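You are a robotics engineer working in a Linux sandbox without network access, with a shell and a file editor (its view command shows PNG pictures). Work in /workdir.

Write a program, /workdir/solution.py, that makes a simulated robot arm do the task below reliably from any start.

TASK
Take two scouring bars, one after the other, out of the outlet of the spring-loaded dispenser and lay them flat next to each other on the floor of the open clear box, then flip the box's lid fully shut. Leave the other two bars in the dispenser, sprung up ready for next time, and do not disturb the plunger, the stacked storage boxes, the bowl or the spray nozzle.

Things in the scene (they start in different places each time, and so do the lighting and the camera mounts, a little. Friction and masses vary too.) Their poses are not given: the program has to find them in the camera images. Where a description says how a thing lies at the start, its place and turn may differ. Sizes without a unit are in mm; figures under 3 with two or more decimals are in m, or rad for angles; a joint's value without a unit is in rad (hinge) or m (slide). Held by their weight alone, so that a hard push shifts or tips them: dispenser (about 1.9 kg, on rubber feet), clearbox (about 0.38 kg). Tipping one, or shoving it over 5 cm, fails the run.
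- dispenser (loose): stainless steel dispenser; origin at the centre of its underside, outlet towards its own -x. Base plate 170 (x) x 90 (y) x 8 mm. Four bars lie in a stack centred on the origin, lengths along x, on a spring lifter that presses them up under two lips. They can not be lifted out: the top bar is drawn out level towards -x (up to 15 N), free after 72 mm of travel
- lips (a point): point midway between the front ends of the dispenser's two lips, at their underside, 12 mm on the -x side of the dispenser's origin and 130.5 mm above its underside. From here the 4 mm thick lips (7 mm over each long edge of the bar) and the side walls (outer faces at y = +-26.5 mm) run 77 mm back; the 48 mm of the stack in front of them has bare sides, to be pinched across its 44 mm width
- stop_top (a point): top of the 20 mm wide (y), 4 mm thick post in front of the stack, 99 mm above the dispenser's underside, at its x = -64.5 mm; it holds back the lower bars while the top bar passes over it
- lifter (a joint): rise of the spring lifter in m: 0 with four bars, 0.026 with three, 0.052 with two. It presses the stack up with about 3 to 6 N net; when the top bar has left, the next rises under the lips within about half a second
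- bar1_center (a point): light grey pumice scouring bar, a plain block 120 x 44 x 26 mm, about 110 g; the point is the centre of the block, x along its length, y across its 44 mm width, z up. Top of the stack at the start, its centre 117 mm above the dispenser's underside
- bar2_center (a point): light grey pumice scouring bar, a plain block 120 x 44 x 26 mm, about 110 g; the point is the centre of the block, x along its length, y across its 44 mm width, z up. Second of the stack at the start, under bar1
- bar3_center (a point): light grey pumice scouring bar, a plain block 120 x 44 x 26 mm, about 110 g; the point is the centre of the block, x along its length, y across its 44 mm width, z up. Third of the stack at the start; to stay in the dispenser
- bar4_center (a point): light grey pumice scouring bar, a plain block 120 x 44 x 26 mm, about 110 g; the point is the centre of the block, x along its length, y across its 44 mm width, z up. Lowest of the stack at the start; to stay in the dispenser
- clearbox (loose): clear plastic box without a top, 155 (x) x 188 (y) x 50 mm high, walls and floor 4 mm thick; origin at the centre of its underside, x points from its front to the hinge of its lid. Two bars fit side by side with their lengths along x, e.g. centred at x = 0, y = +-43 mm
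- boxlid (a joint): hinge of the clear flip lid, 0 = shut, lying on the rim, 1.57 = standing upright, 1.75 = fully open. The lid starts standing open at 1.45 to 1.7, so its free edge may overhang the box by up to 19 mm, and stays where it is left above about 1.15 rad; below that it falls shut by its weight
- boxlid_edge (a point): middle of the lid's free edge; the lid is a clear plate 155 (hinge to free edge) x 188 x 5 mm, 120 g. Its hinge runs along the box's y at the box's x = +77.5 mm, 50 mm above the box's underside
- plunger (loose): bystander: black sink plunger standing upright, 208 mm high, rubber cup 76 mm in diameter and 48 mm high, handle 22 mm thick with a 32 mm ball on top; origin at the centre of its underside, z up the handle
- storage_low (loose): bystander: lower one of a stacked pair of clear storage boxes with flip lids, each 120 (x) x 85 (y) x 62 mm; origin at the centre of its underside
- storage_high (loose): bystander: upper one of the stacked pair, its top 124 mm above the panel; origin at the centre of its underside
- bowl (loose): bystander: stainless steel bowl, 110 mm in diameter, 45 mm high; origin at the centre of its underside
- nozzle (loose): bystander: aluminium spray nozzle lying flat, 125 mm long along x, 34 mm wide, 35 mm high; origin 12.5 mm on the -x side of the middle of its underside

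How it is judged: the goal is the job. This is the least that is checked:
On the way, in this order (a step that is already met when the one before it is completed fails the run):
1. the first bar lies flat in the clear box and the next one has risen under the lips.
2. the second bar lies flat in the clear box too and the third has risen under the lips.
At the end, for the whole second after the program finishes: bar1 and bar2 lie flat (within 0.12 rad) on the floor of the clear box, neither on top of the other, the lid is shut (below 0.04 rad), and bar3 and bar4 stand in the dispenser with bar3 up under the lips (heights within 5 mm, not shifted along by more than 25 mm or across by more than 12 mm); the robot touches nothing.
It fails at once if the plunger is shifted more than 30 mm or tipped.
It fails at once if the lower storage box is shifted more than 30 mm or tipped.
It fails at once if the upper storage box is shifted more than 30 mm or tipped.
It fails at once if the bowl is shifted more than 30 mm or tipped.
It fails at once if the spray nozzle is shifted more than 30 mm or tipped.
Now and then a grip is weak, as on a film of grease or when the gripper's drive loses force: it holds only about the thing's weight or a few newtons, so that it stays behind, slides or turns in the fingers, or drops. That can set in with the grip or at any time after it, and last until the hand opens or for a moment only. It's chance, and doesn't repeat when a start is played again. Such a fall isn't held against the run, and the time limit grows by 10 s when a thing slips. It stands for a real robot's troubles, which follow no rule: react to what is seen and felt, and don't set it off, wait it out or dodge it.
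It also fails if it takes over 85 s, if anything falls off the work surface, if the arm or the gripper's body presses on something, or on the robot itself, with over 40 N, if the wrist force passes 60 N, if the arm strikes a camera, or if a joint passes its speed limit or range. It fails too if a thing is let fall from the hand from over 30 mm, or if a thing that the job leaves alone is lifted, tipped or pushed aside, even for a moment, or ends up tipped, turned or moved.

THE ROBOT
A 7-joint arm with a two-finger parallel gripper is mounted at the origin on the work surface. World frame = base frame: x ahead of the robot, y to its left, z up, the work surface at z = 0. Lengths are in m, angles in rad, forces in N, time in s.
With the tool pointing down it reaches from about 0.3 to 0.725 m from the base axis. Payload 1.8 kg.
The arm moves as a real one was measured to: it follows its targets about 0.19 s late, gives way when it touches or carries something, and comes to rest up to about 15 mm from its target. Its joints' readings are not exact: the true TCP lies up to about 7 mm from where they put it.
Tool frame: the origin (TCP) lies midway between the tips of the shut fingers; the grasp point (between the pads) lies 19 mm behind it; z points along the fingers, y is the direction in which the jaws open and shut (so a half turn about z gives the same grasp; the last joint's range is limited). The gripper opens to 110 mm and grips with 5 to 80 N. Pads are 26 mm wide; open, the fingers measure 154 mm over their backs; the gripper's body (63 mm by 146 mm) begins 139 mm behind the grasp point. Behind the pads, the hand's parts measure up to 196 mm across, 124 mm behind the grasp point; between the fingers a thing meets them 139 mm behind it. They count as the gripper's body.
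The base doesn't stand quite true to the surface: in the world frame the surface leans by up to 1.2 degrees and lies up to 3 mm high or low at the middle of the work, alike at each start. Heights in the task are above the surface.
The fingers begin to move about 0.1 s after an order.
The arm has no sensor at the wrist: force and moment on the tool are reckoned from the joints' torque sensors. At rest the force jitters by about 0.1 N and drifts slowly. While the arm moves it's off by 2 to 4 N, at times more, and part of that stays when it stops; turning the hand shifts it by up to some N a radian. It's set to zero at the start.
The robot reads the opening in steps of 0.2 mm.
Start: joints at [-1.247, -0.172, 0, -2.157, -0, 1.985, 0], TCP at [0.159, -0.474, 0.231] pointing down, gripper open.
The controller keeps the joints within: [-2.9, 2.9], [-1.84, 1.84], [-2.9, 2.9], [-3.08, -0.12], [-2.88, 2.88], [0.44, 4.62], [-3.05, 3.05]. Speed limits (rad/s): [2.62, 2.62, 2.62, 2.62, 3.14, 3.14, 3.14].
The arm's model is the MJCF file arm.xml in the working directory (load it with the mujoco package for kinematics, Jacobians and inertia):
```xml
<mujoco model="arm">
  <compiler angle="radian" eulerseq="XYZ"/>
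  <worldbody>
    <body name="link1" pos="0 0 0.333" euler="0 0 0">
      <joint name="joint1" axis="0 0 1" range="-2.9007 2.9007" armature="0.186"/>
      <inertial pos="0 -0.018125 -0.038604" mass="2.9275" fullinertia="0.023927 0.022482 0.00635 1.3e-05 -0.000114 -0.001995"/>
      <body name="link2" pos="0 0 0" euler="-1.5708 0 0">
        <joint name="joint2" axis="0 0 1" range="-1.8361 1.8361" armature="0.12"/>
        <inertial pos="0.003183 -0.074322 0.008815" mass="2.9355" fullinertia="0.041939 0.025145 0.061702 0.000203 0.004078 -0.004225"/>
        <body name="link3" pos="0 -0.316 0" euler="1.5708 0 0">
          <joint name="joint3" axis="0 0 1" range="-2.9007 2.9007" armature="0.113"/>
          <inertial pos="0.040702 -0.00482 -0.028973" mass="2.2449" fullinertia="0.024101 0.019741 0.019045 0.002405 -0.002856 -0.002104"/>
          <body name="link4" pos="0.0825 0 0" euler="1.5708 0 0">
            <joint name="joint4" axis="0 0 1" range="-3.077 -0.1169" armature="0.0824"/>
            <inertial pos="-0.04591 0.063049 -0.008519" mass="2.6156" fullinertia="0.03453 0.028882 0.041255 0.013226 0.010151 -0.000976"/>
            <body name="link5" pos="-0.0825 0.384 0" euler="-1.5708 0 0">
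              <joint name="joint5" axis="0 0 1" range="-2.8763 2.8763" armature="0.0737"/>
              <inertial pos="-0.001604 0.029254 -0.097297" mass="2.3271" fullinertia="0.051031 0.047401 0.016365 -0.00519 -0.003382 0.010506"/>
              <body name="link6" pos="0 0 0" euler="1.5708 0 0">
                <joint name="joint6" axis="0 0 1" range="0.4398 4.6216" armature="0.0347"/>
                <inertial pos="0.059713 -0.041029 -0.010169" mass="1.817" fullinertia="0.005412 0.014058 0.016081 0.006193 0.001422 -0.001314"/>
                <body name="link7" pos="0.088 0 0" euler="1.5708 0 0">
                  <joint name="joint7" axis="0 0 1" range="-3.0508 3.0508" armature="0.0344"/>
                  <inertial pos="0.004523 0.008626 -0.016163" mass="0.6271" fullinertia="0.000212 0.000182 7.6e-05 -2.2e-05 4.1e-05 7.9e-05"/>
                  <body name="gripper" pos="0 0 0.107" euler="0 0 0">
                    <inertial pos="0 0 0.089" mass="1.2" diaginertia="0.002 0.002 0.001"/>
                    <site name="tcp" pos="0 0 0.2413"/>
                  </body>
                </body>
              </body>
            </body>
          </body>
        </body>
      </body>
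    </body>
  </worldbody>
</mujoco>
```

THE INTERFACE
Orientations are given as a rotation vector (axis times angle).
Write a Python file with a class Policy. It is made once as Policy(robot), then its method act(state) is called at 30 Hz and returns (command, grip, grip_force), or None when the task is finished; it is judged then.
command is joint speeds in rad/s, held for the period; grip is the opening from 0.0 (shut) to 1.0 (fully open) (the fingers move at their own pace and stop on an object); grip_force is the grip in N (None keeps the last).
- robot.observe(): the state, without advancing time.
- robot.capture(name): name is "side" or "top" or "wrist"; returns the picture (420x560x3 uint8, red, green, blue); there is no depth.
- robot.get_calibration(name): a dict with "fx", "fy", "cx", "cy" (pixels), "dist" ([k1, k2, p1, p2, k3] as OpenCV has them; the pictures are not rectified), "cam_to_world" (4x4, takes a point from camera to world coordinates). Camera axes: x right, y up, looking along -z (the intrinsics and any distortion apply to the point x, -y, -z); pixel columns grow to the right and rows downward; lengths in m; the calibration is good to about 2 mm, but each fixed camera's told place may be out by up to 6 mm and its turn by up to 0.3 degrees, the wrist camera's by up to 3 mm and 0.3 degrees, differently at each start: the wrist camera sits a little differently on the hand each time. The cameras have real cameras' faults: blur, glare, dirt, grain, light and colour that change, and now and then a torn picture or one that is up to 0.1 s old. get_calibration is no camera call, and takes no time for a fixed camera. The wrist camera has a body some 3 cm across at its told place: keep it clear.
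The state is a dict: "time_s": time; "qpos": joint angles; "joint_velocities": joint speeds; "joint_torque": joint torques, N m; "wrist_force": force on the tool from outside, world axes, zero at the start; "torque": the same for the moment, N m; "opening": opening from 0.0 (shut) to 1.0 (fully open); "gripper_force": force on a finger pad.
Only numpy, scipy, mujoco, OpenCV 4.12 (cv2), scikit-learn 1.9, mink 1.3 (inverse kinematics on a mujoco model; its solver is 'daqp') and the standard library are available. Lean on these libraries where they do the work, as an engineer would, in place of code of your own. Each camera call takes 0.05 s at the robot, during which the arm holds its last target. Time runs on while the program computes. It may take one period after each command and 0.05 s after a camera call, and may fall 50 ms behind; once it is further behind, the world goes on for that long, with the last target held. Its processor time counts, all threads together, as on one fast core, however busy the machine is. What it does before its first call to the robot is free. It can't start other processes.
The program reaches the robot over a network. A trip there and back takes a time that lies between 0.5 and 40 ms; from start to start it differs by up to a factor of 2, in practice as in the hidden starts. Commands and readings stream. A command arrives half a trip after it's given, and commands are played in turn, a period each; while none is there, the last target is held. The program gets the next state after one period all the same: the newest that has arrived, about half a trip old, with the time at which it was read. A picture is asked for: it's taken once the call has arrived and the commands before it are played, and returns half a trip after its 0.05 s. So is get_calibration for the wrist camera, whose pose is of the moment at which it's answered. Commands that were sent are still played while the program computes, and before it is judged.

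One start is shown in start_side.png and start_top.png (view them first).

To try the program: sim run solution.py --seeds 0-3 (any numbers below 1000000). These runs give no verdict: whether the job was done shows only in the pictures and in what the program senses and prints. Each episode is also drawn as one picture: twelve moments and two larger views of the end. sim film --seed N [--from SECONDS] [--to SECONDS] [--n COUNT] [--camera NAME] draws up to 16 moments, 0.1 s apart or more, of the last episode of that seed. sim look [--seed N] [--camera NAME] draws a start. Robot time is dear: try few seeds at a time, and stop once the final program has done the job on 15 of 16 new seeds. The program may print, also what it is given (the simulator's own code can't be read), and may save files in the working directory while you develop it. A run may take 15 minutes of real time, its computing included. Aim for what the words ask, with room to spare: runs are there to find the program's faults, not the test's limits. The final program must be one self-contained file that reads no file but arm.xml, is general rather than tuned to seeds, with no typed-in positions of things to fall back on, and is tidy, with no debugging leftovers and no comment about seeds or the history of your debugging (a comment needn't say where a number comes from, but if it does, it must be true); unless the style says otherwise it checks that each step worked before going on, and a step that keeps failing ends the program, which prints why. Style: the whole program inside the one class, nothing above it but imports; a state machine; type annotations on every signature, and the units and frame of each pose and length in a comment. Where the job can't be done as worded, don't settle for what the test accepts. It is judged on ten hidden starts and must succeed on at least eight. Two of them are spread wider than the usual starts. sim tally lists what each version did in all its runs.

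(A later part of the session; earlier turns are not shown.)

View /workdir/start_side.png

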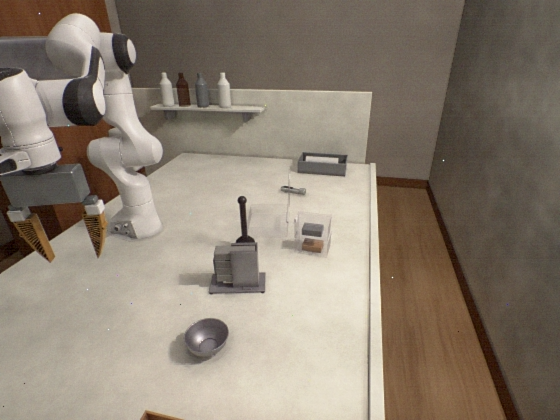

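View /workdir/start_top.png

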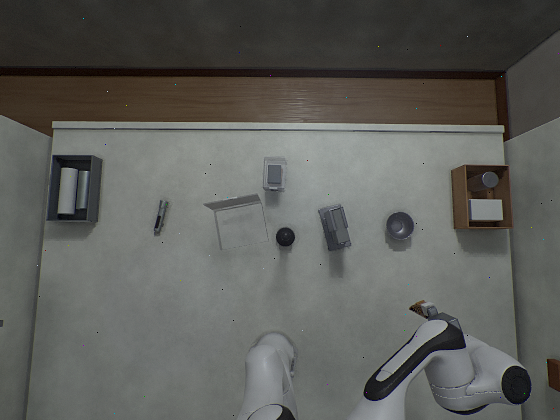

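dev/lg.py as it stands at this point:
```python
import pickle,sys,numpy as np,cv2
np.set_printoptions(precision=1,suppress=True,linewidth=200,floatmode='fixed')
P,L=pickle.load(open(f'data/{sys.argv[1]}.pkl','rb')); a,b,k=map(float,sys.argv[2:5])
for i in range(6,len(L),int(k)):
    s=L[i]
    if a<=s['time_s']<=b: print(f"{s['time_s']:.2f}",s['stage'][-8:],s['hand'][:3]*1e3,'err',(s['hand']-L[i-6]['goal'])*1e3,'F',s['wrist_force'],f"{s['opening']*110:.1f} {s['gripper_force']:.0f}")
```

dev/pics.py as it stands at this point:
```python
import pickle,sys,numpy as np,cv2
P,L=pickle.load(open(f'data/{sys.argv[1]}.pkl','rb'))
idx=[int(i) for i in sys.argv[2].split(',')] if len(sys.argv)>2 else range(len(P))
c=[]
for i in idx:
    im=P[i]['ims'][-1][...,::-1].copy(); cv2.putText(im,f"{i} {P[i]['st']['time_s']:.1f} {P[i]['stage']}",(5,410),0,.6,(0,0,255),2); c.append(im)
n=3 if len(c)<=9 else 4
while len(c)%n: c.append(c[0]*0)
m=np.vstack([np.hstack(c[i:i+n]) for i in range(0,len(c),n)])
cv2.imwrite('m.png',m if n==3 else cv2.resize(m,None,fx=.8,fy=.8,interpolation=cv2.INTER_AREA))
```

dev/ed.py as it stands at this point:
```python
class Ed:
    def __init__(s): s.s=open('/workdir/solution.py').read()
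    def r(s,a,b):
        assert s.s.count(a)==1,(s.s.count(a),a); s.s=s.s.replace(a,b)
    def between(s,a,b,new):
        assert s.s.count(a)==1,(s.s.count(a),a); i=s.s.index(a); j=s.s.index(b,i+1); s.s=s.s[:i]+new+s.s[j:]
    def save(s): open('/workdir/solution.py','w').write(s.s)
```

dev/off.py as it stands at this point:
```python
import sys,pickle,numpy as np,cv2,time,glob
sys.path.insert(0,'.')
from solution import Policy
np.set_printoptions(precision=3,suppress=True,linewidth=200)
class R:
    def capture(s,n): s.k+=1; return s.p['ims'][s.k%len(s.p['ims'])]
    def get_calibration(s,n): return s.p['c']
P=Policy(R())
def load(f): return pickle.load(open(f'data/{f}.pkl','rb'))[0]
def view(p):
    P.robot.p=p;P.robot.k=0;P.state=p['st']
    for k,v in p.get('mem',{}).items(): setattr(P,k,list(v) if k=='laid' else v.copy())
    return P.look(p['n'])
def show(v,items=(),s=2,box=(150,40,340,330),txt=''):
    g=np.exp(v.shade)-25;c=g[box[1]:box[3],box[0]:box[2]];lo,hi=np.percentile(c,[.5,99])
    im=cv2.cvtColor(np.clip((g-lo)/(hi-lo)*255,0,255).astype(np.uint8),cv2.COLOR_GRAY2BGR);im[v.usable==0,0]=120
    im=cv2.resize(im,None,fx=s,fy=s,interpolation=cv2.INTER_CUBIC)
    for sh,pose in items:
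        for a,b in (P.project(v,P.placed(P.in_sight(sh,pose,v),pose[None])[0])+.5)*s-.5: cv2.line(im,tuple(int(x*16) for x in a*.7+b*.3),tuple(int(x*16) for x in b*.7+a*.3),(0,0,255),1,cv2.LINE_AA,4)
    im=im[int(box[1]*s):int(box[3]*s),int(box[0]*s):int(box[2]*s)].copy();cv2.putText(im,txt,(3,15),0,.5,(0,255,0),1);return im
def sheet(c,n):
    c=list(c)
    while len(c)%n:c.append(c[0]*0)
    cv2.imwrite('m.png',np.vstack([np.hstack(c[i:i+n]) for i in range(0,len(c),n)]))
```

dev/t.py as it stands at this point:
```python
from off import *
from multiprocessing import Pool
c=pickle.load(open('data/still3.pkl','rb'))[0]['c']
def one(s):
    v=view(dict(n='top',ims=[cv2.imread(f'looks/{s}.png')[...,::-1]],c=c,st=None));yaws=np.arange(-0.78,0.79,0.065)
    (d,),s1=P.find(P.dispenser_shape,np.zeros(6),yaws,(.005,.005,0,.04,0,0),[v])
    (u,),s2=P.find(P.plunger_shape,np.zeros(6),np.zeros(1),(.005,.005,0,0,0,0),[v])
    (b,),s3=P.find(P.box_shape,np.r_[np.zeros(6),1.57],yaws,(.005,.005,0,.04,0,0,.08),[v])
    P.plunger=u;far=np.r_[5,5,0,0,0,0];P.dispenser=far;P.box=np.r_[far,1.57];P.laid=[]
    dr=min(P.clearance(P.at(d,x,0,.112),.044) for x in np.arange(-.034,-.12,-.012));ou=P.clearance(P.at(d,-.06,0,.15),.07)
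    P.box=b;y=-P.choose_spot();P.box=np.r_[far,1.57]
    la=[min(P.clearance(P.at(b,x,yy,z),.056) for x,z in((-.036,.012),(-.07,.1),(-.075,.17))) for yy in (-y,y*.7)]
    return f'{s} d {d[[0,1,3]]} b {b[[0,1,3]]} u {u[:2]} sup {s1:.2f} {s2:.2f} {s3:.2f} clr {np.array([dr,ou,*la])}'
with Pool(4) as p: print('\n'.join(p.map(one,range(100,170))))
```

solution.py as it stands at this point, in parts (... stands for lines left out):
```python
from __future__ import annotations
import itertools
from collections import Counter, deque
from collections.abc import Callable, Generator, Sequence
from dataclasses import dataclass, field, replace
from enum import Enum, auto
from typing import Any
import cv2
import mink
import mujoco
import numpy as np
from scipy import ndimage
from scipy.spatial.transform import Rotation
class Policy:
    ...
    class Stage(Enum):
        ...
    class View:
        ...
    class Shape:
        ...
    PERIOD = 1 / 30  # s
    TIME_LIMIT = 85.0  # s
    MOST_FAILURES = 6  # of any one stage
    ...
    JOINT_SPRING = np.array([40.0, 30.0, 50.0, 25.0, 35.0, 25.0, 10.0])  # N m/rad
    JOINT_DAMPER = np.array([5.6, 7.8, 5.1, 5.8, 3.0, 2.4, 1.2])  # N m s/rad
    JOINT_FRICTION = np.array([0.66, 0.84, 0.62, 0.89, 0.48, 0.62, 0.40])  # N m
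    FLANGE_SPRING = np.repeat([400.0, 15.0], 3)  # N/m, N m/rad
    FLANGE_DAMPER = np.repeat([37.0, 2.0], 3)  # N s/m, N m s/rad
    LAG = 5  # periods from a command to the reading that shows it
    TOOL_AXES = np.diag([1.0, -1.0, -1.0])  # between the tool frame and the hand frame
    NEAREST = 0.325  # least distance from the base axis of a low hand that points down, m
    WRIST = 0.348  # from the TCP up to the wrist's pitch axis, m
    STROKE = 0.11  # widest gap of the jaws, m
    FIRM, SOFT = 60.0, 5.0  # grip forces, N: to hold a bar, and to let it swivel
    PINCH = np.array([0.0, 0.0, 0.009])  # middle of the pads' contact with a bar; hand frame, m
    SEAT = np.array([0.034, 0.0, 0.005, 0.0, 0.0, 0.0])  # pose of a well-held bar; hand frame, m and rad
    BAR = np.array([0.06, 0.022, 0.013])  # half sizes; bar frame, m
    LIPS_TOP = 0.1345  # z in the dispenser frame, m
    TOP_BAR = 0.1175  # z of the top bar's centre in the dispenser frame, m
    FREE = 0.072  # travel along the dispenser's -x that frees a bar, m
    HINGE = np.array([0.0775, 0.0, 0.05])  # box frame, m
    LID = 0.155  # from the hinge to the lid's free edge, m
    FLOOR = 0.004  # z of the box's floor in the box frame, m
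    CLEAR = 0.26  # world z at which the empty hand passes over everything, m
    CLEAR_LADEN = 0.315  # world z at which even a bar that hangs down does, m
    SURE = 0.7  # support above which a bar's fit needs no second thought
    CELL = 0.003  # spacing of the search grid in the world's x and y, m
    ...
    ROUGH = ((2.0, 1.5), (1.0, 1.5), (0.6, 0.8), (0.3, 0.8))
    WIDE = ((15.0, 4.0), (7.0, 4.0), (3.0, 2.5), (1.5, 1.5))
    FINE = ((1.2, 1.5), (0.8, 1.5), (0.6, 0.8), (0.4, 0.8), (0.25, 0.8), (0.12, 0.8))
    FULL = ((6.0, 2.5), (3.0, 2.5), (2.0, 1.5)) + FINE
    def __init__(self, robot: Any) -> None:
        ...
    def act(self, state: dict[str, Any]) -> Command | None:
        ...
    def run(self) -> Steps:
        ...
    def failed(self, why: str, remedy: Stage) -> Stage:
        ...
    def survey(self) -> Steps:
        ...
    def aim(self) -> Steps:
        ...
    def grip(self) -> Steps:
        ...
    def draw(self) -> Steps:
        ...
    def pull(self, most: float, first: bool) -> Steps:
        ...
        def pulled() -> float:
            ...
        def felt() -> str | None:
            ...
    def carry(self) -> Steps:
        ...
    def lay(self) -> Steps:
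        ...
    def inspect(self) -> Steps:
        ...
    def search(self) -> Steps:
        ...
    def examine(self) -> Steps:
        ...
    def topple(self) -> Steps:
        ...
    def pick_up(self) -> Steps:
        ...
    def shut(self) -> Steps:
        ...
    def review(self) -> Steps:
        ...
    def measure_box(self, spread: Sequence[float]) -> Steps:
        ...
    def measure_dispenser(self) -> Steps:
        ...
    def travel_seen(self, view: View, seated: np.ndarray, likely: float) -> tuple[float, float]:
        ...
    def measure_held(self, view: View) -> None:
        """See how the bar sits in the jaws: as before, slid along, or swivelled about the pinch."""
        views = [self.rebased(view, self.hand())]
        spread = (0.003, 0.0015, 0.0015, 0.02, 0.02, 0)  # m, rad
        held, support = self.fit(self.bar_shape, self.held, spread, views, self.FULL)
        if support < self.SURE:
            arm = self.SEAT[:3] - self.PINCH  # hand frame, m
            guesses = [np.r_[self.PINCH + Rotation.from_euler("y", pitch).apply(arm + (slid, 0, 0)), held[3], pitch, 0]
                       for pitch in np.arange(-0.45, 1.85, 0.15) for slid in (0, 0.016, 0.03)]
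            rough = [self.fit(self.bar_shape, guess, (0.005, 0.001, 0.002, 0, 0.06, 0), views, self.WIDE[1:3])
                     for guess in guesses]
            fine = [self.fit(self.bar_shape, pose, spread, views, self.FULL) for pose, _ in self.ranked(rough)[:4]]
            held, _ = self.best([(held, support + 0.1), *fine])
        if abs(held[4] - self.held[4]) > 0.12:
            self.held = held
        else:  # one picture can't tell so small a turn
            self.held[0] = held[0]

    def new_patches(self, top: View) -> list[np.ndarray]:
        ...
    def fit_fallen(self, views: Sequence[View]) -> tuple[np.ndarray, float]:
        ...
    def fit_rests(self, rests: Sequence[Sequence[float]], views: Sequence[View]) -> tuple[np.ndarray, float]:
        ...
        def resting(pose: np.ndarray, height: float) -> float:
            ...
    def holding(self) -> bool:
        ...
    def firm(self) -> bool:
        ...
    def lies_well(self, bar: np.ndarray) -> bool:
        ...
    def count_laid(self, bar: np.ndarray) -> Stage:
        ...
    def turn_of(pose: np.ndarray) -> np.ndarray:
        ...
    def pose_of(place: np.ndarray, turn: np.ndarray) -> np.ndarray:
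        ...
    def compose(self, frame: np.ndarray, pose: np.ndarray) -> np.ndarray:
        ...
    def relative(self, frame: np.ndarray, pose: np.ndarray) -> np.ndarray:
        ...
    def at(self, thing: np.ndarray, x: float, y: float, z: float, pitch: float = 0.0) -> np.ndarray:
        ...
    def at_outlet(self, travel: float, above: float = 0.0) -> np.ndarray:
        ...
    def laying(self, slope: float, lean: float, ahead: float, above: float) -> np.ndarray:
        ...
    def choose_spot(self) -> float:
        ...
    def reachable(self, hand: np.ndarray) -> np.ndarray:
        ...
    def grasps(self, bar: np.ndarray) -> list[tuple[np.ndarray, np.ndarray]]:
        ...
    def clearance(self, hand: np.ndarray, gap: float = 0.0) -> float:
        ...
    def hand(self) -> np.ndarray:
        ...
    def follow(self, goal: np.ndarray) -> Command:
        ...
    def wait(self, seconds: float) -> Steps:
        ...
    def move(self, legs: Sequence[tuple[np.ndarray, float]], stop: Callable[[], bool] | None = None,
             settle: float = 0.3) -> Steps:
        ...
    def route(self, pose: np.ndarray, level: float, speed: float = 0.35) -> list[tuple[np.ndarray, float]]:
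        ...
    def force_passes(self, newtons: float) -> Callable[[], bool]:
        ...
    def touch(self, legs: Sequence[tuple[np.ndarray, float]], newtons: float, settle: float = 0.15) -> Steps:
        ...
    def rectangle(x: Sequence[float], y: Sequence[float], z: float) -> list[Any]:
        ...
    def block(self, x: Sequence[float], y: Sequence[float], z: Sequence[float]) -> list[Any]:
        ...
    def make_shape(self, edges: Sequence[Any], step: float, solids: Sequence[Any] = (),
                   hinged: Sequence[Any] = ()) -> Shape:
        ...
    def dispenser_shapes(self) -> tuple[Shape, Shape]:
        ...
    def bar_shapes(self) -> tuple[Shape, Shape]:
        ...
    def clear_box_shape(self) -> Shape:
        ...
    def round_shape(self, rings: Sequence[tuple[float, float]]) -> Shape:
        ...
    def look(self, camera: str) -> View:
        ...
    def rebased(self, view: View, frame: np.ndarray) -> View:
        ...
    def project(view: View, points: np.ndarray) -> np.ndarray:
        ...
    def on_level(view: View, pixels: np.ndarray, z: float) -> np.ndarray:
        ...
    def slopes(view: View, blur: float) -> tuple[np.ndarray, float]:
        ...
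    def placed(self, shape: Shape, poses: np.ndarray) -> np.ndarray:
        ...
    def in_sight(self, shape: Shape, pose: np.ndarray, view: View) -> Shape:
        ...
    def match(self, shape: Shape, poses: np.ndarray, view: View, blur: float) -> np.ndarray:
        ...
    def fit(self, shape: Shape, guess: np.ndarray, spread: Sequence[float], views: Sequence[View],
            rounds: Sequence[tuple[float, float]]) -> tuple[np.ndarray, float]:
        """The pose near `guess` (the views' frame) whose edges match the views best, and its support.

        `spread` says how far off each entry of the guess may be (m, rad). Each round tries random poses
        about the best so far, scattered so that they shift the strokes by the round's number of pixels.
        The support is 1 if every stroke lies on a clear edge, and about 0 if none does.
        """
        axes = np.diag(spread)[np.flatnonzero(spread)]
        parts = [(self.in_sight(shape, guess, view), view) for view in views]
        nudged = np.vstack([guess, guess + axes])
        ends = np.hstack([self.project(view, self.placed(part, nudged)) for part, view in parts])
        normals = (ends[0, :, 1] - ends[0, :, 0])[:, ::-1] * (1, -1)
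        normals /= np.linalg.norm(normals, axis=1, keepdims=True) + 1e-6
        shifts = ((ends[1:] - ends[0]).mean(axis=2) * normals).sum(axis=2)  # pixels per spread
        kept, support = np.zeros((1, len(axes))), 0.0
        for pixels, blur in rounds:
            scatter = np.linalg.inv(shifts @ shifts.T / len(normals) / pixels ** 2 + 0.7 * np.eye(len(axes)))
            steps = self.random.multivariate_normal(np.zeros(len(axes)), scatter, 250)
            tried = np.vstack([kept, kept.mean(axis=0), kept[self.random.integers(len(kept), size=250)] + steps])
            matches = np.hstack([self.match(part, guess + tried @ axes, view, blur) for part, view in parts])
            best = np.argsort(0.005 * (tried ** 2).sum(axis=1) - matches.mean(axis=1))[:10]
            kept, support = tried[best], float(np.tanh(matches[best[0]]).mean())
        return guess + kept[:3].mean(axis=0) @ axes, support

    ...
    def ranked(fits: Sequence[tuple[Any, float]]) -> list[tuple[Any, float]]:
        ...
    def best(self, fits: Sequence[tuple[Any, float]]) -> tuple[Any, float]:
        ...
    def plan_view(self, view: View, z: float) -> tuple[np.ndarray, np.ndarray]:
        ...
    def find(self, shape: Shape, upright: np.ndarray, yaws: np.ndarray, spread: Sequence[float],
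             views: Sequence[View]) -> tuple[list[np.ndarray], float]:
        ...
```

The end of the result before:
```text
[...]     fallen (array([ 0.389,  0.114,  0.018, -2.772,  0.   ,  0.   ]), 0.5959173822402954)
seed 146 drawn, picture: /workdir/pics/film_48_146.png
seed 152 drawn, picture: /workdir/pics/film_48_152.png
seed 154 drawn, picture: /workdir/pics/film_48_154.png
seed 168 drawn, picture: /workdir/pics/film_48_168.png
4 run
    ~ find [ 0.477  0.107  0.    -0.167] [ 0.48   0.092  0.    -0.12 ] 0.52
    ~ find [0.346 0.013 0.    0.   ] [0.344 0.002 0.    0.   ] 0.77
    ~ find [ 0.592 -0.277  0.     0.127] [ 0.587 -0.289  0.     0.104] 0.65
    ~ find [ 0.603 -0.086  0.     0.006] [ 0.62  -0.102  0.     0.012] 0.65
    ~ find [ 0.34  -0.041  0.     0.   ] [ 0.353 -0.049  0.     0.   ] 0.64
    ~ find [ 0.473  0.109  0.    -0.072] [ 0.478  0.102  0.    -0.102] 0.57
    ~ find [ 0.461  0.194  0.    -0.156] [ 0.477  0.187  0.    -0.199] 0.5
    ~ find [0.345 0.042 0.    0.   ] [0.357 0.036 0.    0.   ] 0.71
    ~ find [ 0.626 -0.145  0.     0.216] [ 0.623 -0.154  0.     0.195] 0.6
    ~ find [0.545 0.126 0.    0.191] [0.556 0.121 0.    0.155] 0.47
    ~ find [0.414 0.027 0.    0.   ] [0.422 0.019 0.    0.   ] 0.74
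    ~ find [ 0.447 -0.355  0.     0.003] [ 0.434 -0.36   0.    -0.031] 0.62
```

```bash
cd /workdir; grep -A60 "^seed 146:" dev/out_o.txt | grep -A30 WEAK | cut -c1-100; python dev/lg.py o_146 17 29 5 | cut -c1-150;  python dev/pics.py o_146 4,5,6,7,8,9,10,11,12; cp m.png m1.png;  python dev/pics.py o_168 5,6,7,8,9,10,11,12,13; python dev/lg.py o_168 32 36.6 5
```

View /workdir/m1.png

View /workdir/m.png

```text
    WEAK 17.375 0.07290692002419155
    ~ 18.8 CARRY held [0.039 0.005 0.   ] out 0.0865 spot -0.043 0.13547035077348746
    ~ 6 measure_held [ 0.032 -0.004  0.008 -0.005  0.013  0.   ] 0.39
    ~ 6 measure_held [ 0.033 -0.002  0.015 -0.003 -0.101  0.   ] 0.33
    ~ 6 measure_held [-0.022 -0.002 -0.04  -0.029  1.691  0.   ] 0.38
    ~ 6 measure_held [ 0.033  0.002  0.01  -0.008 -0.016  0.   ] 0.28
    ~ 6 measure_held [ 0.032  0.002  0.007 -0.004  0.041  0.   ] 0.24
    ~ 22.1 LAY held [0.032 0.005 0.   ] out 0.0865 spot -0.043 0.13547035077348746
    ~ 7 measure_held [ 0.03  -0.004  0.003 -0.019 -0.013  0.   ] 0.36
    ~ 7 measure_held [ 0.029  0.    -0.003  0.013  0.235  0.   ] 0.29
    ~ 7 measure_held [ 0.036 -0.002  0.018 -0.005 -0.084  0.   ] 0.31
    ~ 7 measure_held [ 0.029 -0.    -0.003  0.008  0.144  0.   ] 0.32
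    ~ 7 measure_held [-0.023 -0.    -0.036 -0.022  1.754  0.   ] 0.28
    ~ 27.5 INSPECT held [0.03  0.005 0.   ] out 0.0865 spot -0.043 0.13547035077348746
    ~ 8 measure_box [ 0.588 -0.288 -0.     0.141  0.     0.     1.578] 0.11
    ~ 8 measure_box [ 0.595 -0.288 -0.     0.098  0.     0.     1.555] 0.09
    ~ 8 inspect [ 0.009 -0.054  0.013 -0.047  0.     0.   ] 0.31
    28.9 s, INSPECT: the bar doesn't seem to lie flat at its spot; on to EXAMINE.
    ~ 28.9 EXAMINE held [0.03  0.005 0.   ] out 0.0865 spot -0.043 0.13547035077348746
    fallen (array([ 0.624, -0.35 ,  0.015,  0.223,  0.   ,  0.   ]), 0.4435360217094421)
    31.7 s, EXAMINE: no bar is seen there; on to SEARCH.
    ~ 31.7 SEARCH held [0.03  0.005 0.   ] out 0.0865 spot -0.043 0.13547035077348746
    ~ 34.2 EXAMINE held [0.03  0.005 0.   ] out 0.0865 spot -0.043 0.13547035077348746
    fallen (array([ 0.677, -0.259,  0.024,  1.79 ,  0.   ,  1.571]), 0.413430997133255)
    37.9 s, EXAMINE: no bar is seen there; on to SEARCH.
    ~ 37.9 SEARCH held [0.03  0.005 0.   ] out 0.0865 spot -0.043 0.13547035077348746
    ~ 40.7 EXAMINE held [0.03  0.005 0.   ] out 0.0865 spot -0.043 0.13547035077348746
    fallen (array([ 0.533, -0.34 ,  0.062, -3.064,  1.571,  0.   ]), np.float64(0.4192343361429974))
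    44.0 s, EXAMINE: no bar is seen there; on to SEARCH.
    ~ 44.0 SEARCH held [0.03  0.005 0.   ] out 0.0865 spot -0.043 0.13547035077348746
    ~ 46.6 EXAMINE held [0.03  0.005 0.   ] out 0.0865 spot -0.043 0.13547035077348746
17.14 DRAW [380.8 109.9 111.8] err [-3.0  0.7 -1.6  0.6  4.1  0.3] F [8.2 0.4 4.1] 41.4 60
17.31 DRAW [372.7 111.0 111.4] err [-2.8  0.8 -2.1  0.5  3.9  0.4] F [ 7.6 -0.7  3.4] 41.4 60
17.48 DRAW [362.0 111.7 110.1] err [-5.4  0.6 -3.4  1.5 10.5 -2.5] F [ 5.9 -0.8  2.8] 43.3 5
17.64 DRAW [352.0 111.3 106.1] err [-9.7 -0.5 -7.4  2.1 22.5 -7.9] F [ 4.5 -0.1  1.5] 43.6 2
17.81 DRAW [350.1 110.8 104.7] err [-10.6  -1.1  -8.8   1.8  25.7  -9.3] F [5.3 0.6 1.1] 43.6 1
18.20 DRAW [350.4 110.9 105.1] err [-10.3  -1.0  -8.4   1.5  24.6  -8.8] F [ 5.1  0.4 -0.4] 43.6 1
18.37 DRAW [358.6 113.1 115.5] err [-2.1  1.2  1.1  0.3  1.7  2.1] F [ 5.6 -0.6 -0.5] 43.6 1
18.53 DRAW [363.5 114.5 132.3] err [ 2.8  2.6  8.8 -0.1 -9.5  7.5] F [6.0 0.5 1.0] 43.6 1
18.70 DRAW [361.8 114.0 143.8] err [ 1.1  2.1  5.3 -0.0 -4.1  5.2] F [ 5.0 -0.8  1.4] 43.6 1
18.87 CARRY [360.4 113.6 147.1] err [-0.3  1.7 -0.4  0.1  0.6  3.1] F [ 5.7 -0.3  0.2] 43.6 1
19.03 CARRY [360.8 113.7 149.0] err [0.1 1.8 0.4 0.0 0.4 3.2] F [ 5.3 -0.3 -1.0] 43.6 1
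19.20 CARRY [361.7 114.0 167.2] err [ 1.0  2.1  9.2  0.2 -2.5  4.6] F [ 5.7  0.5 -0.2] 43.6 1
19.37 CARRY [362.1 114.2 208.0] err [ 1.4  2.3 13.2  0.4 -3.6  5.4] F [6.0 0.6 1.6] 43.6 1
19.53 CARRY [361.8 114.1 252.3] err [ 1.1  2.2 11.3  0.8 -0.7  4.2] F [ 5.9 -0.5  0.2] 43.6 1
19.70 CARRY [363.5 108.4 294.1] err [ 2.3 -2.1  8.0 -1.4  0.8  3.7] F [5.5 3.4 2.1] 43.6 1
19.87 CARRY [375.6  72.4 313.0] err [  5.9 -14.3   0.8   2.4  -0.5   4.0] F [3.8 1.6 2.2] 40.9 60
20.03 CARRY [394.0  20.1 314.6] err [  6.1 -15.3  -0.4   4.2   1.6   3.4] F [5.4 0.6 0.0] 40.9 60
20.20 CARRY [414.9 -32.7 314.4] err [  7.5 -13.4  -0.6   5.7  -1.1   3.4] F [4.9 0.5 2.0] 40.9 60
20.37 CARRY [434.6 -87.6 314.4] err [  7.8 -13.7  -0.6   6.0  -1.9   2.9] F [6.6 0.3 1.0] 40.9 60
20.53 CARRY [ 453.8 -142.7  315.0] err [  7.6 -14.1   0.0   6.0  -2.8   2.1] F [5.5 0.5 0.8] 40.9 60
20.70 CARRY [ 474.1 -197.3  315.6] err [  8.3 -14.0   0.6   6.5  -5.9   0.1] F [6.3 0.8 0.6] 40.9 60
20.87 CARRY [ 493.1 -251.4  315.8] err [  7.9 -13.5   0.8   6.9  -4.3   0.0] F [4.8 0.6 0.9] 40.9 60
21.03 CARRY [ 511.7 -303.9  315.4] err [  7.2 -11.8   0.5   6.1  -4.3  -0.9] F [ 5.9 -1.2  1.7] 40.9 60
21.20 CARRY [ 519.7 -332.3  302.9] err [ 1.9 -2.5 -3.8  0.7 -2.9 -0.2] F [ 6.6 -0.5  4.0] 40.9 60
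21.37 CARRY [ 520.0 -336.7  266.1] err [-0.2 -0.3 -8.4 -1.7 -2.7 -0.2] F [ 5.2 -0.0  1.7] 40.9 60
21.53 CARRY [ 519.9 -336.8  221.6] err [ -0.3  -0.5 -12.7  -1.4   0.3   2.1] F [6.2 0.1 0.4] 40.9 60
21.70 CARRY [ 519.9 -336.9  185.0] err [ -0.2  -0.6 -10.1  -1.5   0.5   2.1] F [5.6 0.6 0.9] 40.9 60
21.87 CARRY [ 519.9 -336.9  172.1] err [-0.3 -0.6 -0.2 -1.4 -1.6  0.3] F [5.2 1.1 1.0] 40.9 60
22.03 CARRY [ 520.0 -336.9  171.3] err [-0.2 -0.6  1.4 -1.4 -2.3 -0.2] F [5.8 1.4 1.5] 40.9 60
22.73 LAY [ 519.7 -336.1  169.8] err [-0.5  0.2 -0.1 -0.6 -1.3  0.8] F [ 5.3 -0.1  0.1] 40.9 60
22.89 LAY [ 519.8 -336.2  168.6] err [-0.4  0.1 -1.1 -0.5 -1.2  0.9] F [4.3 0.4 2.2] 40.9 60
23.06 LAY [ 521.6 -336.3  153.4] err [ 0.3 -0.1 -6.4  0.7 -1.0  1.1] F [6.9 1.0 2.8] 40.9 60
23.23 LAY [ 524.5 -335.2  125.7] err [ 0.3  0.7 -6.6 -0.5  1.3  2.8] F [4.2 0.1 1.9] 40.9 60
23.39 LAY [ 532.2 -333.9  102.4] err [ 1.5  1.2 -3.7 -1.0  1.5  2.9] F [-1.3 10.4 44.2] 40.9 60
23.56 LAY [ 549.3 -333.6  102.6] err [ 6.5  0.3 12.8 -0.7 -9.9 -7.0] F [ 0.6  1.5 16.5] 40.9 60
23.73 LAY [ 560.1 -334.4  102.4] err [  4.6  -1.9  26.0  -2.3 -15.9 -12.8] F [ 1.0  4.8 22.6] 40.9 60
23.89 LAY [ 563.5 -333.7  102.1] err [  2.2  -1.8  31.8  -1.8 -17.5 -13.8] F [ 2.3  2.5 25.2] 40.9 60
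24.06 LAY [ 565.3 -333.4  101.8] err [  3.7  -1.5  31.9  -1.1 -18.3 -14.4] F [ 2.4  2.5 27.7] 40.9 60
24.78 LAY [ 566.8 -333.3  101.6] err [  5.2  -1.4  31.7  -0.8 -19.0 -14.9] F [ 3.4  2.4 28.6] 40.9 60
24.95 LAY [ 566.7 -333.2  100.9] err [  5.1  -1.3  31.8  -0.7 -18.7 -14.7] F [ 6.8  0.7 16.3] 42.9 5
25.12 LAY [ 567.4 -333.2   85.8] err [  5.4  -1.3 -15.6  -0.2 -12.8 -10.3] F [7.0 0.8 9.4] 43.3 5
25.28 LAY [ 563.3 -330.8   89.9] err [  1.4   1.0 -11.5  -0.3   2.2   0.8] F [ 6.2 -0.6  0.3] 43.3 5
25.45 LAY [ 565.3 -331.9   98.6] err [ 3.3 -0.1 -2.8 -0.3 -3.1 -3.1] F [5.8 0.5 1.0] 43.3 5
25.62 LAY [ 564.3 -331.4   98.0] err [ 2.3  0.4 -1.8 -0.3 -1.7 -2.1] F [4.7 0.1 1.6] 43.3 5
25.78 LAY [ 562.0 -330.0   93.1] err [-0.1  1.8 -2.3 -0.4  2.0  0.6] F [6.1 0.3 2.0] 43.3 5
25.95 LAY [ 562.1 -330.1   88.1] err [-0.2  1.7 -2.4 -0.4  1.3  0.1] F [ 6.1 -0.8  0.7] 43.3 5
26.12 LAY [ 563.4 -330.8   85.7] err [ 1.0  1.0  0.2 -0.3 -1.6 -2.0] F [4.7 1.3 5.7] 43.3 5
26.28 LAY [ 565.2 -331.9   88.5] err [ 2.8 -0.1  3.0 -0.4 -5.9 -5.2] F [ 5.1 -0.4  1.9] 54.5 0
26.45 LAY [ 564.5 -331.5   86.3] err [ 2.0  0.4  0.8 -0.3 -3.2 -3.2] F [ 5.6 -0.2  1.8] 56.0 0
26.62 LAY [ 563.9 -331.2   84.9] err [ 1.5  0.6 -0.6 -0.3 -1.3 -1.8] F [6.5 0.8 2.2] 56.0 0
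26.78 LAY [ 563.2 -330.7   88.4] err [ 0.8  1.1 -0.1 -0.4  2.0  0.7] F [5.5 0.4 0.6] 56.0 0
26.95 LAY [ 563.8 -331.1  107.3] err [ 1.4  0.7  1.6 -0.4  2.9  1.3] F [6.6 0.2 1.7] 56.0 0
27.12 LAY [ 561.7 -332.0  129.3] err [-0.1 -0.1 -0.1 -2.1  2.4  1.0] F [6.1 0.0 3.0] 56.0 0
27.28 LAY [ 545.6 -335.4  129.9] err [-6.2 -2.5 -5.6  0.3  4.5  2.6] F [ 7.3 -0.0  2.8] 56.0 0
27.45 LAY [ 531.6 -337.9  119.7] err [-3.2 -3.1 -3.9  1.0  2.0  0.8] F [5.8 0.4 2.3] 56.0 0
27.62 INSPECT [ 530.0 -336.7  117.2] err [-0.1 -1.4 -2.7  2.2  1.6  0.9] F [5.9 1.1 0.9] 56.0 0
27.78 INSPECT [ 530.3 -336.6  124.2] err [ 0.2 -1.4  1.6  2.4 -0.4 -0.6] F [ 5.6  0.8 -0.4] 56.0 0
27.95 INSPECT [ 530.2 -336.6  157.0] err [ 0.1 -1.3  9.7  2.4  0.1 -0.3] F [5.9 0.2 0.9] 56.0 0
28.12 INSPECT [ 530.7 -336.9  200.2] err [ 0.6 -1.6 10.2  2.4 -0.3 -0.7] F [6.2 0.0 1.4] 56.0 0
28.28 INSPECT [ 531.5 -332.0  239.0] err [1.0 1.8 6.4 4.0 1.0 0.5] F [ 4.5 -2.3  3.2] 56.0 0
28.45 INSPECT [ 537.4 -305.5  256.3] err [ 2.1  7.6 -1.0  1.5  2.5  1.5] F [5.0 0.8 3.3] 56.0 0
28.62 INSPECT [ 540.3 -291.6  258.3] err [ 0.1  0.7 -1.6  0.4  2.5  1.4] F [6.9 0.2 2.6] 56.0 0
28.78 INSPECT [ 539.8 -291.2  258.6] err [-0.7 -0.3 -1.3  0.1  2.3  1.2] F [ 5.8 -0.1  2.6] 56.0 0
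32.16 PICK_UP [347.2  83.5  22.0] err [ 0.2 -0.2  0.3  4.1 -1.0  1.0] F [-2.2 -0.4  0.5] 65.9 0
32.33 PICK_UP [347.2  83.5  21.7] err [ 0.2 -0.1  0.7  4.2 -1.5  0.8] F [-2.0  0.2  0.5] 65.9 0
32.49 PICK_UP [347.1  83.5  21.5] err [ 0.2 -0.1  0.5  4.3 -1.2  0.8] F [-1.9  0.3  0.3] 65.9 0
32.66 PICK_UP [347.0  83.6  21.3] err [ 0.1 -0.1  0.3  4.5 -1.0  0.8] F [-2.5 -1.7  4.8] 38.9 61
32.83 PICK_UP [347.3  83.6  21.3] err [ 0.3 -0.1  0.4  4.3 -1.6  0.7] F [-3.0  0.3  3.4] 38.3 62
32.99 PICK_UP [347.3  83.6  21.3] err [ 0.3 -0.1  0.4  4.3 -1.6  0.7] F [-2.9  0.3  3.6] 38.3 62
33.16 PICK_UP [347.3  83.5  21.3] err [ 0.3 -0.1  0.4  4.3 -1.6  0.7] F [-3.2  0.3  3.6] 38.3 62
33.33 PICK_UP [350.6  83.1  26.7] err [ 3.6 -0.6  4.6  1.8 -9.1 -1.2] F [-2.1  0.4 -0.2] 6.3 0
33.49 PICK_UP [347.3  82.6  37.2] err [ 0.3 -1.1  5.8  2.9 -2.5 -0.3] F [-2.5  0.1 -0.1] 0.4 0
33.66 PICK_UP [346.3  82.7  51.2] err [-0.7 -0.9  3.5  4.4  0.7 -0.2] F [-2.6 -0.3 -0.1] 0.4 0
33.83 PICK_UP [347.2  82.9  67.4] err [ 0.2 -0.7  3.1  4.4  1.0 -0.3] F [-1.2  0.4  0.1] 0.4 0
33.99 PICK_UP [347.3  83.0  79.0] err [ 0.3 -0.7  1.4  4.4  0.9 -0.3] F [-0.9 -0.5  0.6] 0.4 0
34.16 CARRY [346.9  82.9  81.1] err [-0.1 -0.8  0.1  4.4  1.1 -0.3] F [-2.1  0.1 -0.1] 0.4 0
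34.33 CARRY [347.1  82.9  87.4] err [ 0.1 -0.8  3.7  4.4 -0.1 -0.5] F [-1.4 -0.1 -2.7] 0.4 0
34.49 CARRY [347.9  83.1 119.0] err [ 0.9 -0.6  9.8  4.4 -2.3 -1.0] F [-1.5  0.1 -1.2] 0.4 0
34.66 CARRY [348.1  83.2 163.0] err [ 1.1 -0.5 10.0  4.3 -1.9 -1.0] F [-2.1  0.6  0.1] 0.4 0
34.83 CARRY [347.9  83.2 207.4] err [ 0.9 -0.5  9.4  4.4 -0.4 -0.8] F [-3.0  0.2  0.2] 0.4 0
34.99 CARRY [347.8  83.2 252.4] err [ 0.8 -0.5  9.4  4.4 -0.2 -0.8] F [-2.5 -1.6  0.5] 0.4 0
35.16 CARRY [347.4  79.8 294.0] err [ 0.3 -2.4  7.2 -3.4  0.1 -0.7] F [-1.8  1.9  0.7] 0.4 0
35.33 CARRY [347.5  47.5 312.9] err [ -0.2  -9.6   0.6 -27.9   0.9  -0.6] F [-2.9  2.4  0.5] 0.4 0
35.49 CARRY [349.3  -8.5 314.4] err [ -0.1 -11.5  -1.1 -28.9   1.3  -0.4] F [-1.7 -0.2 -0.0] 0.4 0
35.66 CARRY [351.7 -66.1 314.6] err [  0.6 -11.4  -1.2 -27.2   2.4   0.4] F [-1.8  0.6 -0.3] 0.4 0
35.83 CARRY [ 355.5 -123.8  315.0] err [  2.7 -11.4  -1.1 -26.2   1.6   0.2] F [-2.1  1.0  1.1] 0.4 0
35.99 CARRY [ 357.8 -181.3  315.4] err [  3.2 -11.3  -0.9 -25.2   2.0   0.7] F [-1.0  1.1  0.1] 0.4 0
36.16 CARRY [ 359.5 -239.0  316.4] err [  3.2 -11.3  -0.3 -24.5   1.0   0.3] F [-2.2  0.9  1.4] 0.4 0
36.33 CARRY [ 361.4 -296.7  317.5] err [  3.3 -11.4   0.5 -23.9  -0.4  -0.6] F [-2.3  0.9 -0.2] 0.4 0
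36.49 CARRY [ 363.7 -353.9  317.6] err [  3.9 -11.0   0.3 -22.6  -2.1  -1.9] F [-2.1 -0.6  2.4] 0.4 0
```

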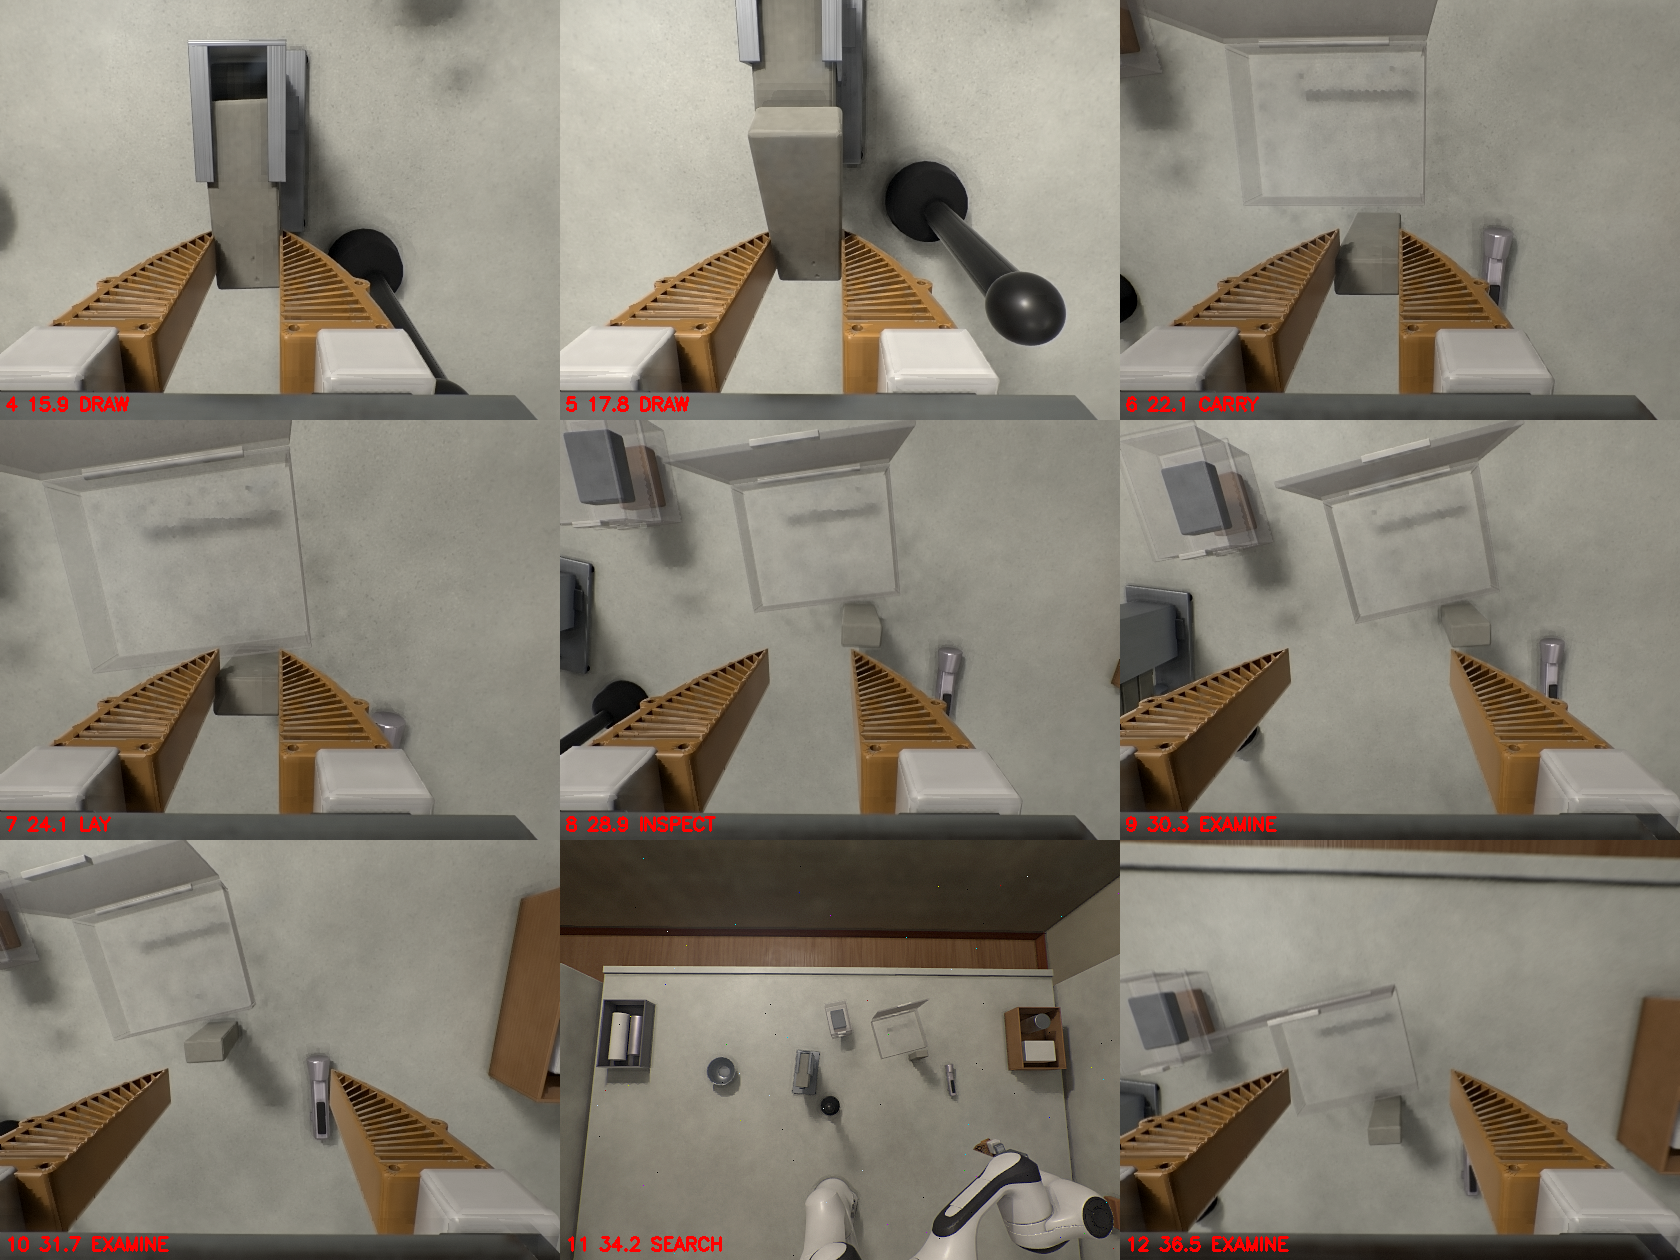

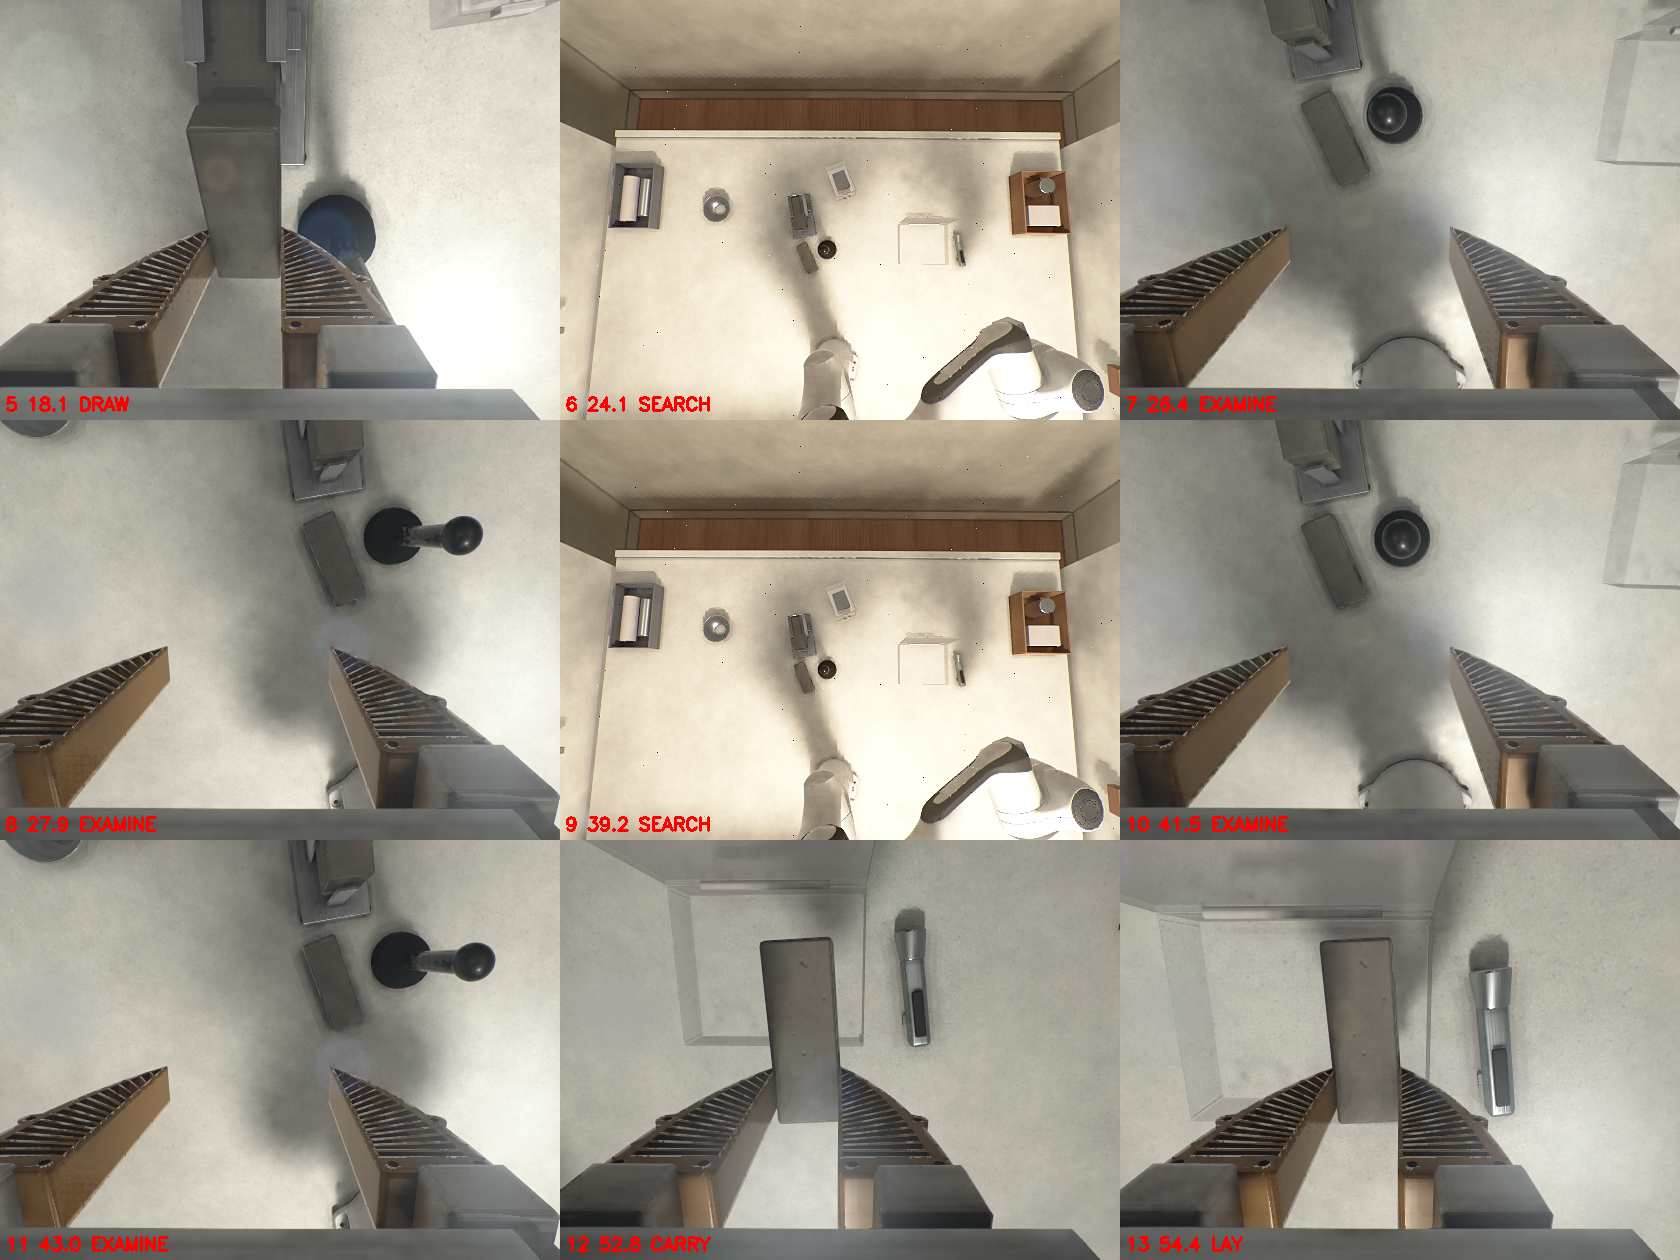

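```bash
cd /workdir; cat > dev/e10.py <<'E'
from ed import Ed
e=Ed()
e.r("""        The support is 1 if every stroke lies on a clear edge, and about 0 if none does.""","""        The support is 1 if every stroke that can be seen lies on a clear edge, and about 0 if none does.""")
e.r("kept, support = np.zeros((1, len(axes))), 0.0","kept, evidence = np.zeros((1, len(axes))), np.zeros(1)")
e.r("kept, support = tried[best], float(np.tanh(matches[best[0]]).mean())","kept, evidence = tried[best], np.tanh(matches[best[0]])")
e.r("        return guess + kept[:3].mean(axis=0) @ axes, support\n","""        support = evidence.sum() / max(np.count_nonzero(evidence), 0.6 * len(evidence))
        return guess + kept[:3].mean(axis=0) @ axes, float(support)
""")
e.between("        if support < self.SURE:\n            arm =","        if abs(held[4]",'''        if support < self.SURE:
            arm = self.SEAT[:3] - self.PINCH  # hand frame, m
            slides = itertools.product((0, 0.018), [0], (0, -0.011))  # bar frame, m
            guesses = [np.r_[self.PINCH + Rotation.from_euler("y", pitch).apply(arm + slid), held[3], pitch, 0]
                       for slid, pitch in itertools.product(slides, np.arange(-0.45, 1.85, 0.15))]
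            rough = [self.fit(self.bar_shape, guess, (0.005, 0.001, 0.003, 0, 0.06, 0), views, self.WIDE[1:])
                     for guess in guesses]
            fine = [self.fit(self.bar_shape, pose, spread, views, self.FULL) for pose, _ in self.ranked(rough)[:5]]
            held, _ = self.best([(held, support + 0.1 * (support > 0.55)), *fine])
''')
e.save()
E
python dev/e10.py; cat > dev/t.py <<'E'
from off import *
from multiprocessing import Pool
L=pickle.load(open('data/o_146.pkl','rb'))[1];s=max(L,key=lambda s:np.abs(s['joint_velocities']).max());print(s['time_s'],s['stage'],s['joint_velocities'],s['hand'],s['qpos'])
def one(f):
  o=[]
  for i,p in enumerate(load(f)):
    if p['stage'] in('CARRY','LAY'):
        v=view(p);picked=any(q['stage']=='EXAMINE' for q in load(f)[max(i-3,0):i]);
        if not picked:P.held=P.SEAT.copy()
        s=P.fit(P.bar_shape,P.held,(0.003, 0.0015, 0.0015, 0.02, 0.02, 0),[P.rebased(v,P.hand())],P.FULL)[1]
        b=P.best;r=[];P.best=lambda x:(r.extend([(np.round(p[4],2).item(),round(s,2)) for p,s in x[1:]]),b(x))[1];P.measure_held(v);P.best=b
        o.append(f'{f} {i} {s:.2f} {P.held[[0,2,4]]} {r}' if r else f'{s:.2f}')
  return ' '.join(x for x in o if len(x)<6)+''.join('\n'+x for x in o if len(x)>6)
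P.SURE=.78
with Pool(4) as p: print('\n'.join(p.map(one,[f[5:-4] for f in sorted(glob.glob('data/[c-o]_*.pkl'))])))
E
OMP_NUM_THREADS=1 python dev/t.py | grep .
```

```text
48.5667 EXAMINE [ 0.025  0.643 -0.     2.621 -0.001  0.267 -0.002] [ 0.645 -0.319  0.129  0.006  0.156  0.077] [-0.459  0.926  0.    -0.777 -0.001  1.53  -0.459]
0.96 0.96 0.80 0.90
0.85 0.81 0.89 0.91
0.93 0.97 0.85 0.94
0.94 0.94 0.94 0.95
0.97 0.97 0.90 0.94
0.97 0.92
0.93 0.93 0.80 0.96
0.97 0.97 0.87 0.85
0.94 0.92
0.93 0.94 0.86 0.95
0.92 0.92 0.96 0.96
0.91 0.97 0.97 0.96
0.85
i_10 6 0.30 [-0.026 -0.046  1.761] [(1.76, 0.76), (1.77, 0.82), (1.76, 0.89), (1.77, 0.74), (1.77, 0.65)]
i_10 7 0.25 [-0.014 -0.01   1.924] [(1.82, 0.82), (1.83, 0.85), (1.91, 0.5), (1.87, 0.74), (1.92, 0.88)]
i_10 11 0.39 [-0.005 -0.046  1.586] [(1.59, 0.82), (1.58, 0.81), (1.57, 0.78), (1.58, 0.79), (1.58, 0.77)]
i_10 18 0.50 [ 0.017 -0.029  0.924] [(0.92, 0.83), (0.92, 0.84), (0.91, 0.82), (0.92, 0.82), (0.91, 0.83)]
i_10 19 0.40 [ 0.015 -0.034  0.88 ] [(0.59, 0.66), (0.88, 0.89), (0.91, 0.81), (0.88, 0.89), (0.91, 0.82)]
i_11 6 0.26 [-0.016 -0.043  1.589] [(1.58, 0.83), (1.65, 0.7), (1.63, 0.74), (1.59, 0.89), (1.61, 0.77)]
i_11 7 0.21 [-0.019 -0.049  1.618] [(1.62, 0.82), (1.62, 0.83), (1.62, 0.82), (1.62, 0.82), (1.65, 0.76)]
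i_11 14 0.38 [ 0.018 -0.025  0.835] [(0.83, 0.95), (0.84, 0.96), (0.84, 0.96), (0.83, 0.96), (0.83, 0.96)]
i_11 15 0.42 [ 0.016 -0.03   0.77 ] [(0.77, 0.79), (0.81, 0.77), (0.78, 0.77), (0.81, 0.77), (0.78, 0.76)]
0.94 0.89 0.91 0.87
0.96 0.93 0.83 0.94
0.95 0.94 0.97 0.97
0.96 0.94 0.88 0.94
0.96 0.96 0.91 0.96
0.78 0.84 0.93 0.92
m_16 10 0.77 [ 0.036  0.008 -0.094] [(-0.05, 0.86), (-0.09, 0.82), (0.1, 0.78), (-0.11, 0.77), (0.0, 0.84)]
o_146 6 0.42 [-0.017 -0.043  1.569] [(1.57, 0.75), (1.56, 0.73), (1.62, 0.44), (1.57, 0.74), (1.57, 0.68)]
o_146 7 0.40 [-0.023 -0.037  1.738] [(1.74, 0.56), (1.71, 0.36), (1.83, 0.47), (1.48, 0.49), (1.81, 0.54)]
0.93 0.83 0.94 0.95
0.97 0.96 0.98 0.93
0.97 0.92 0.97 0.95
```

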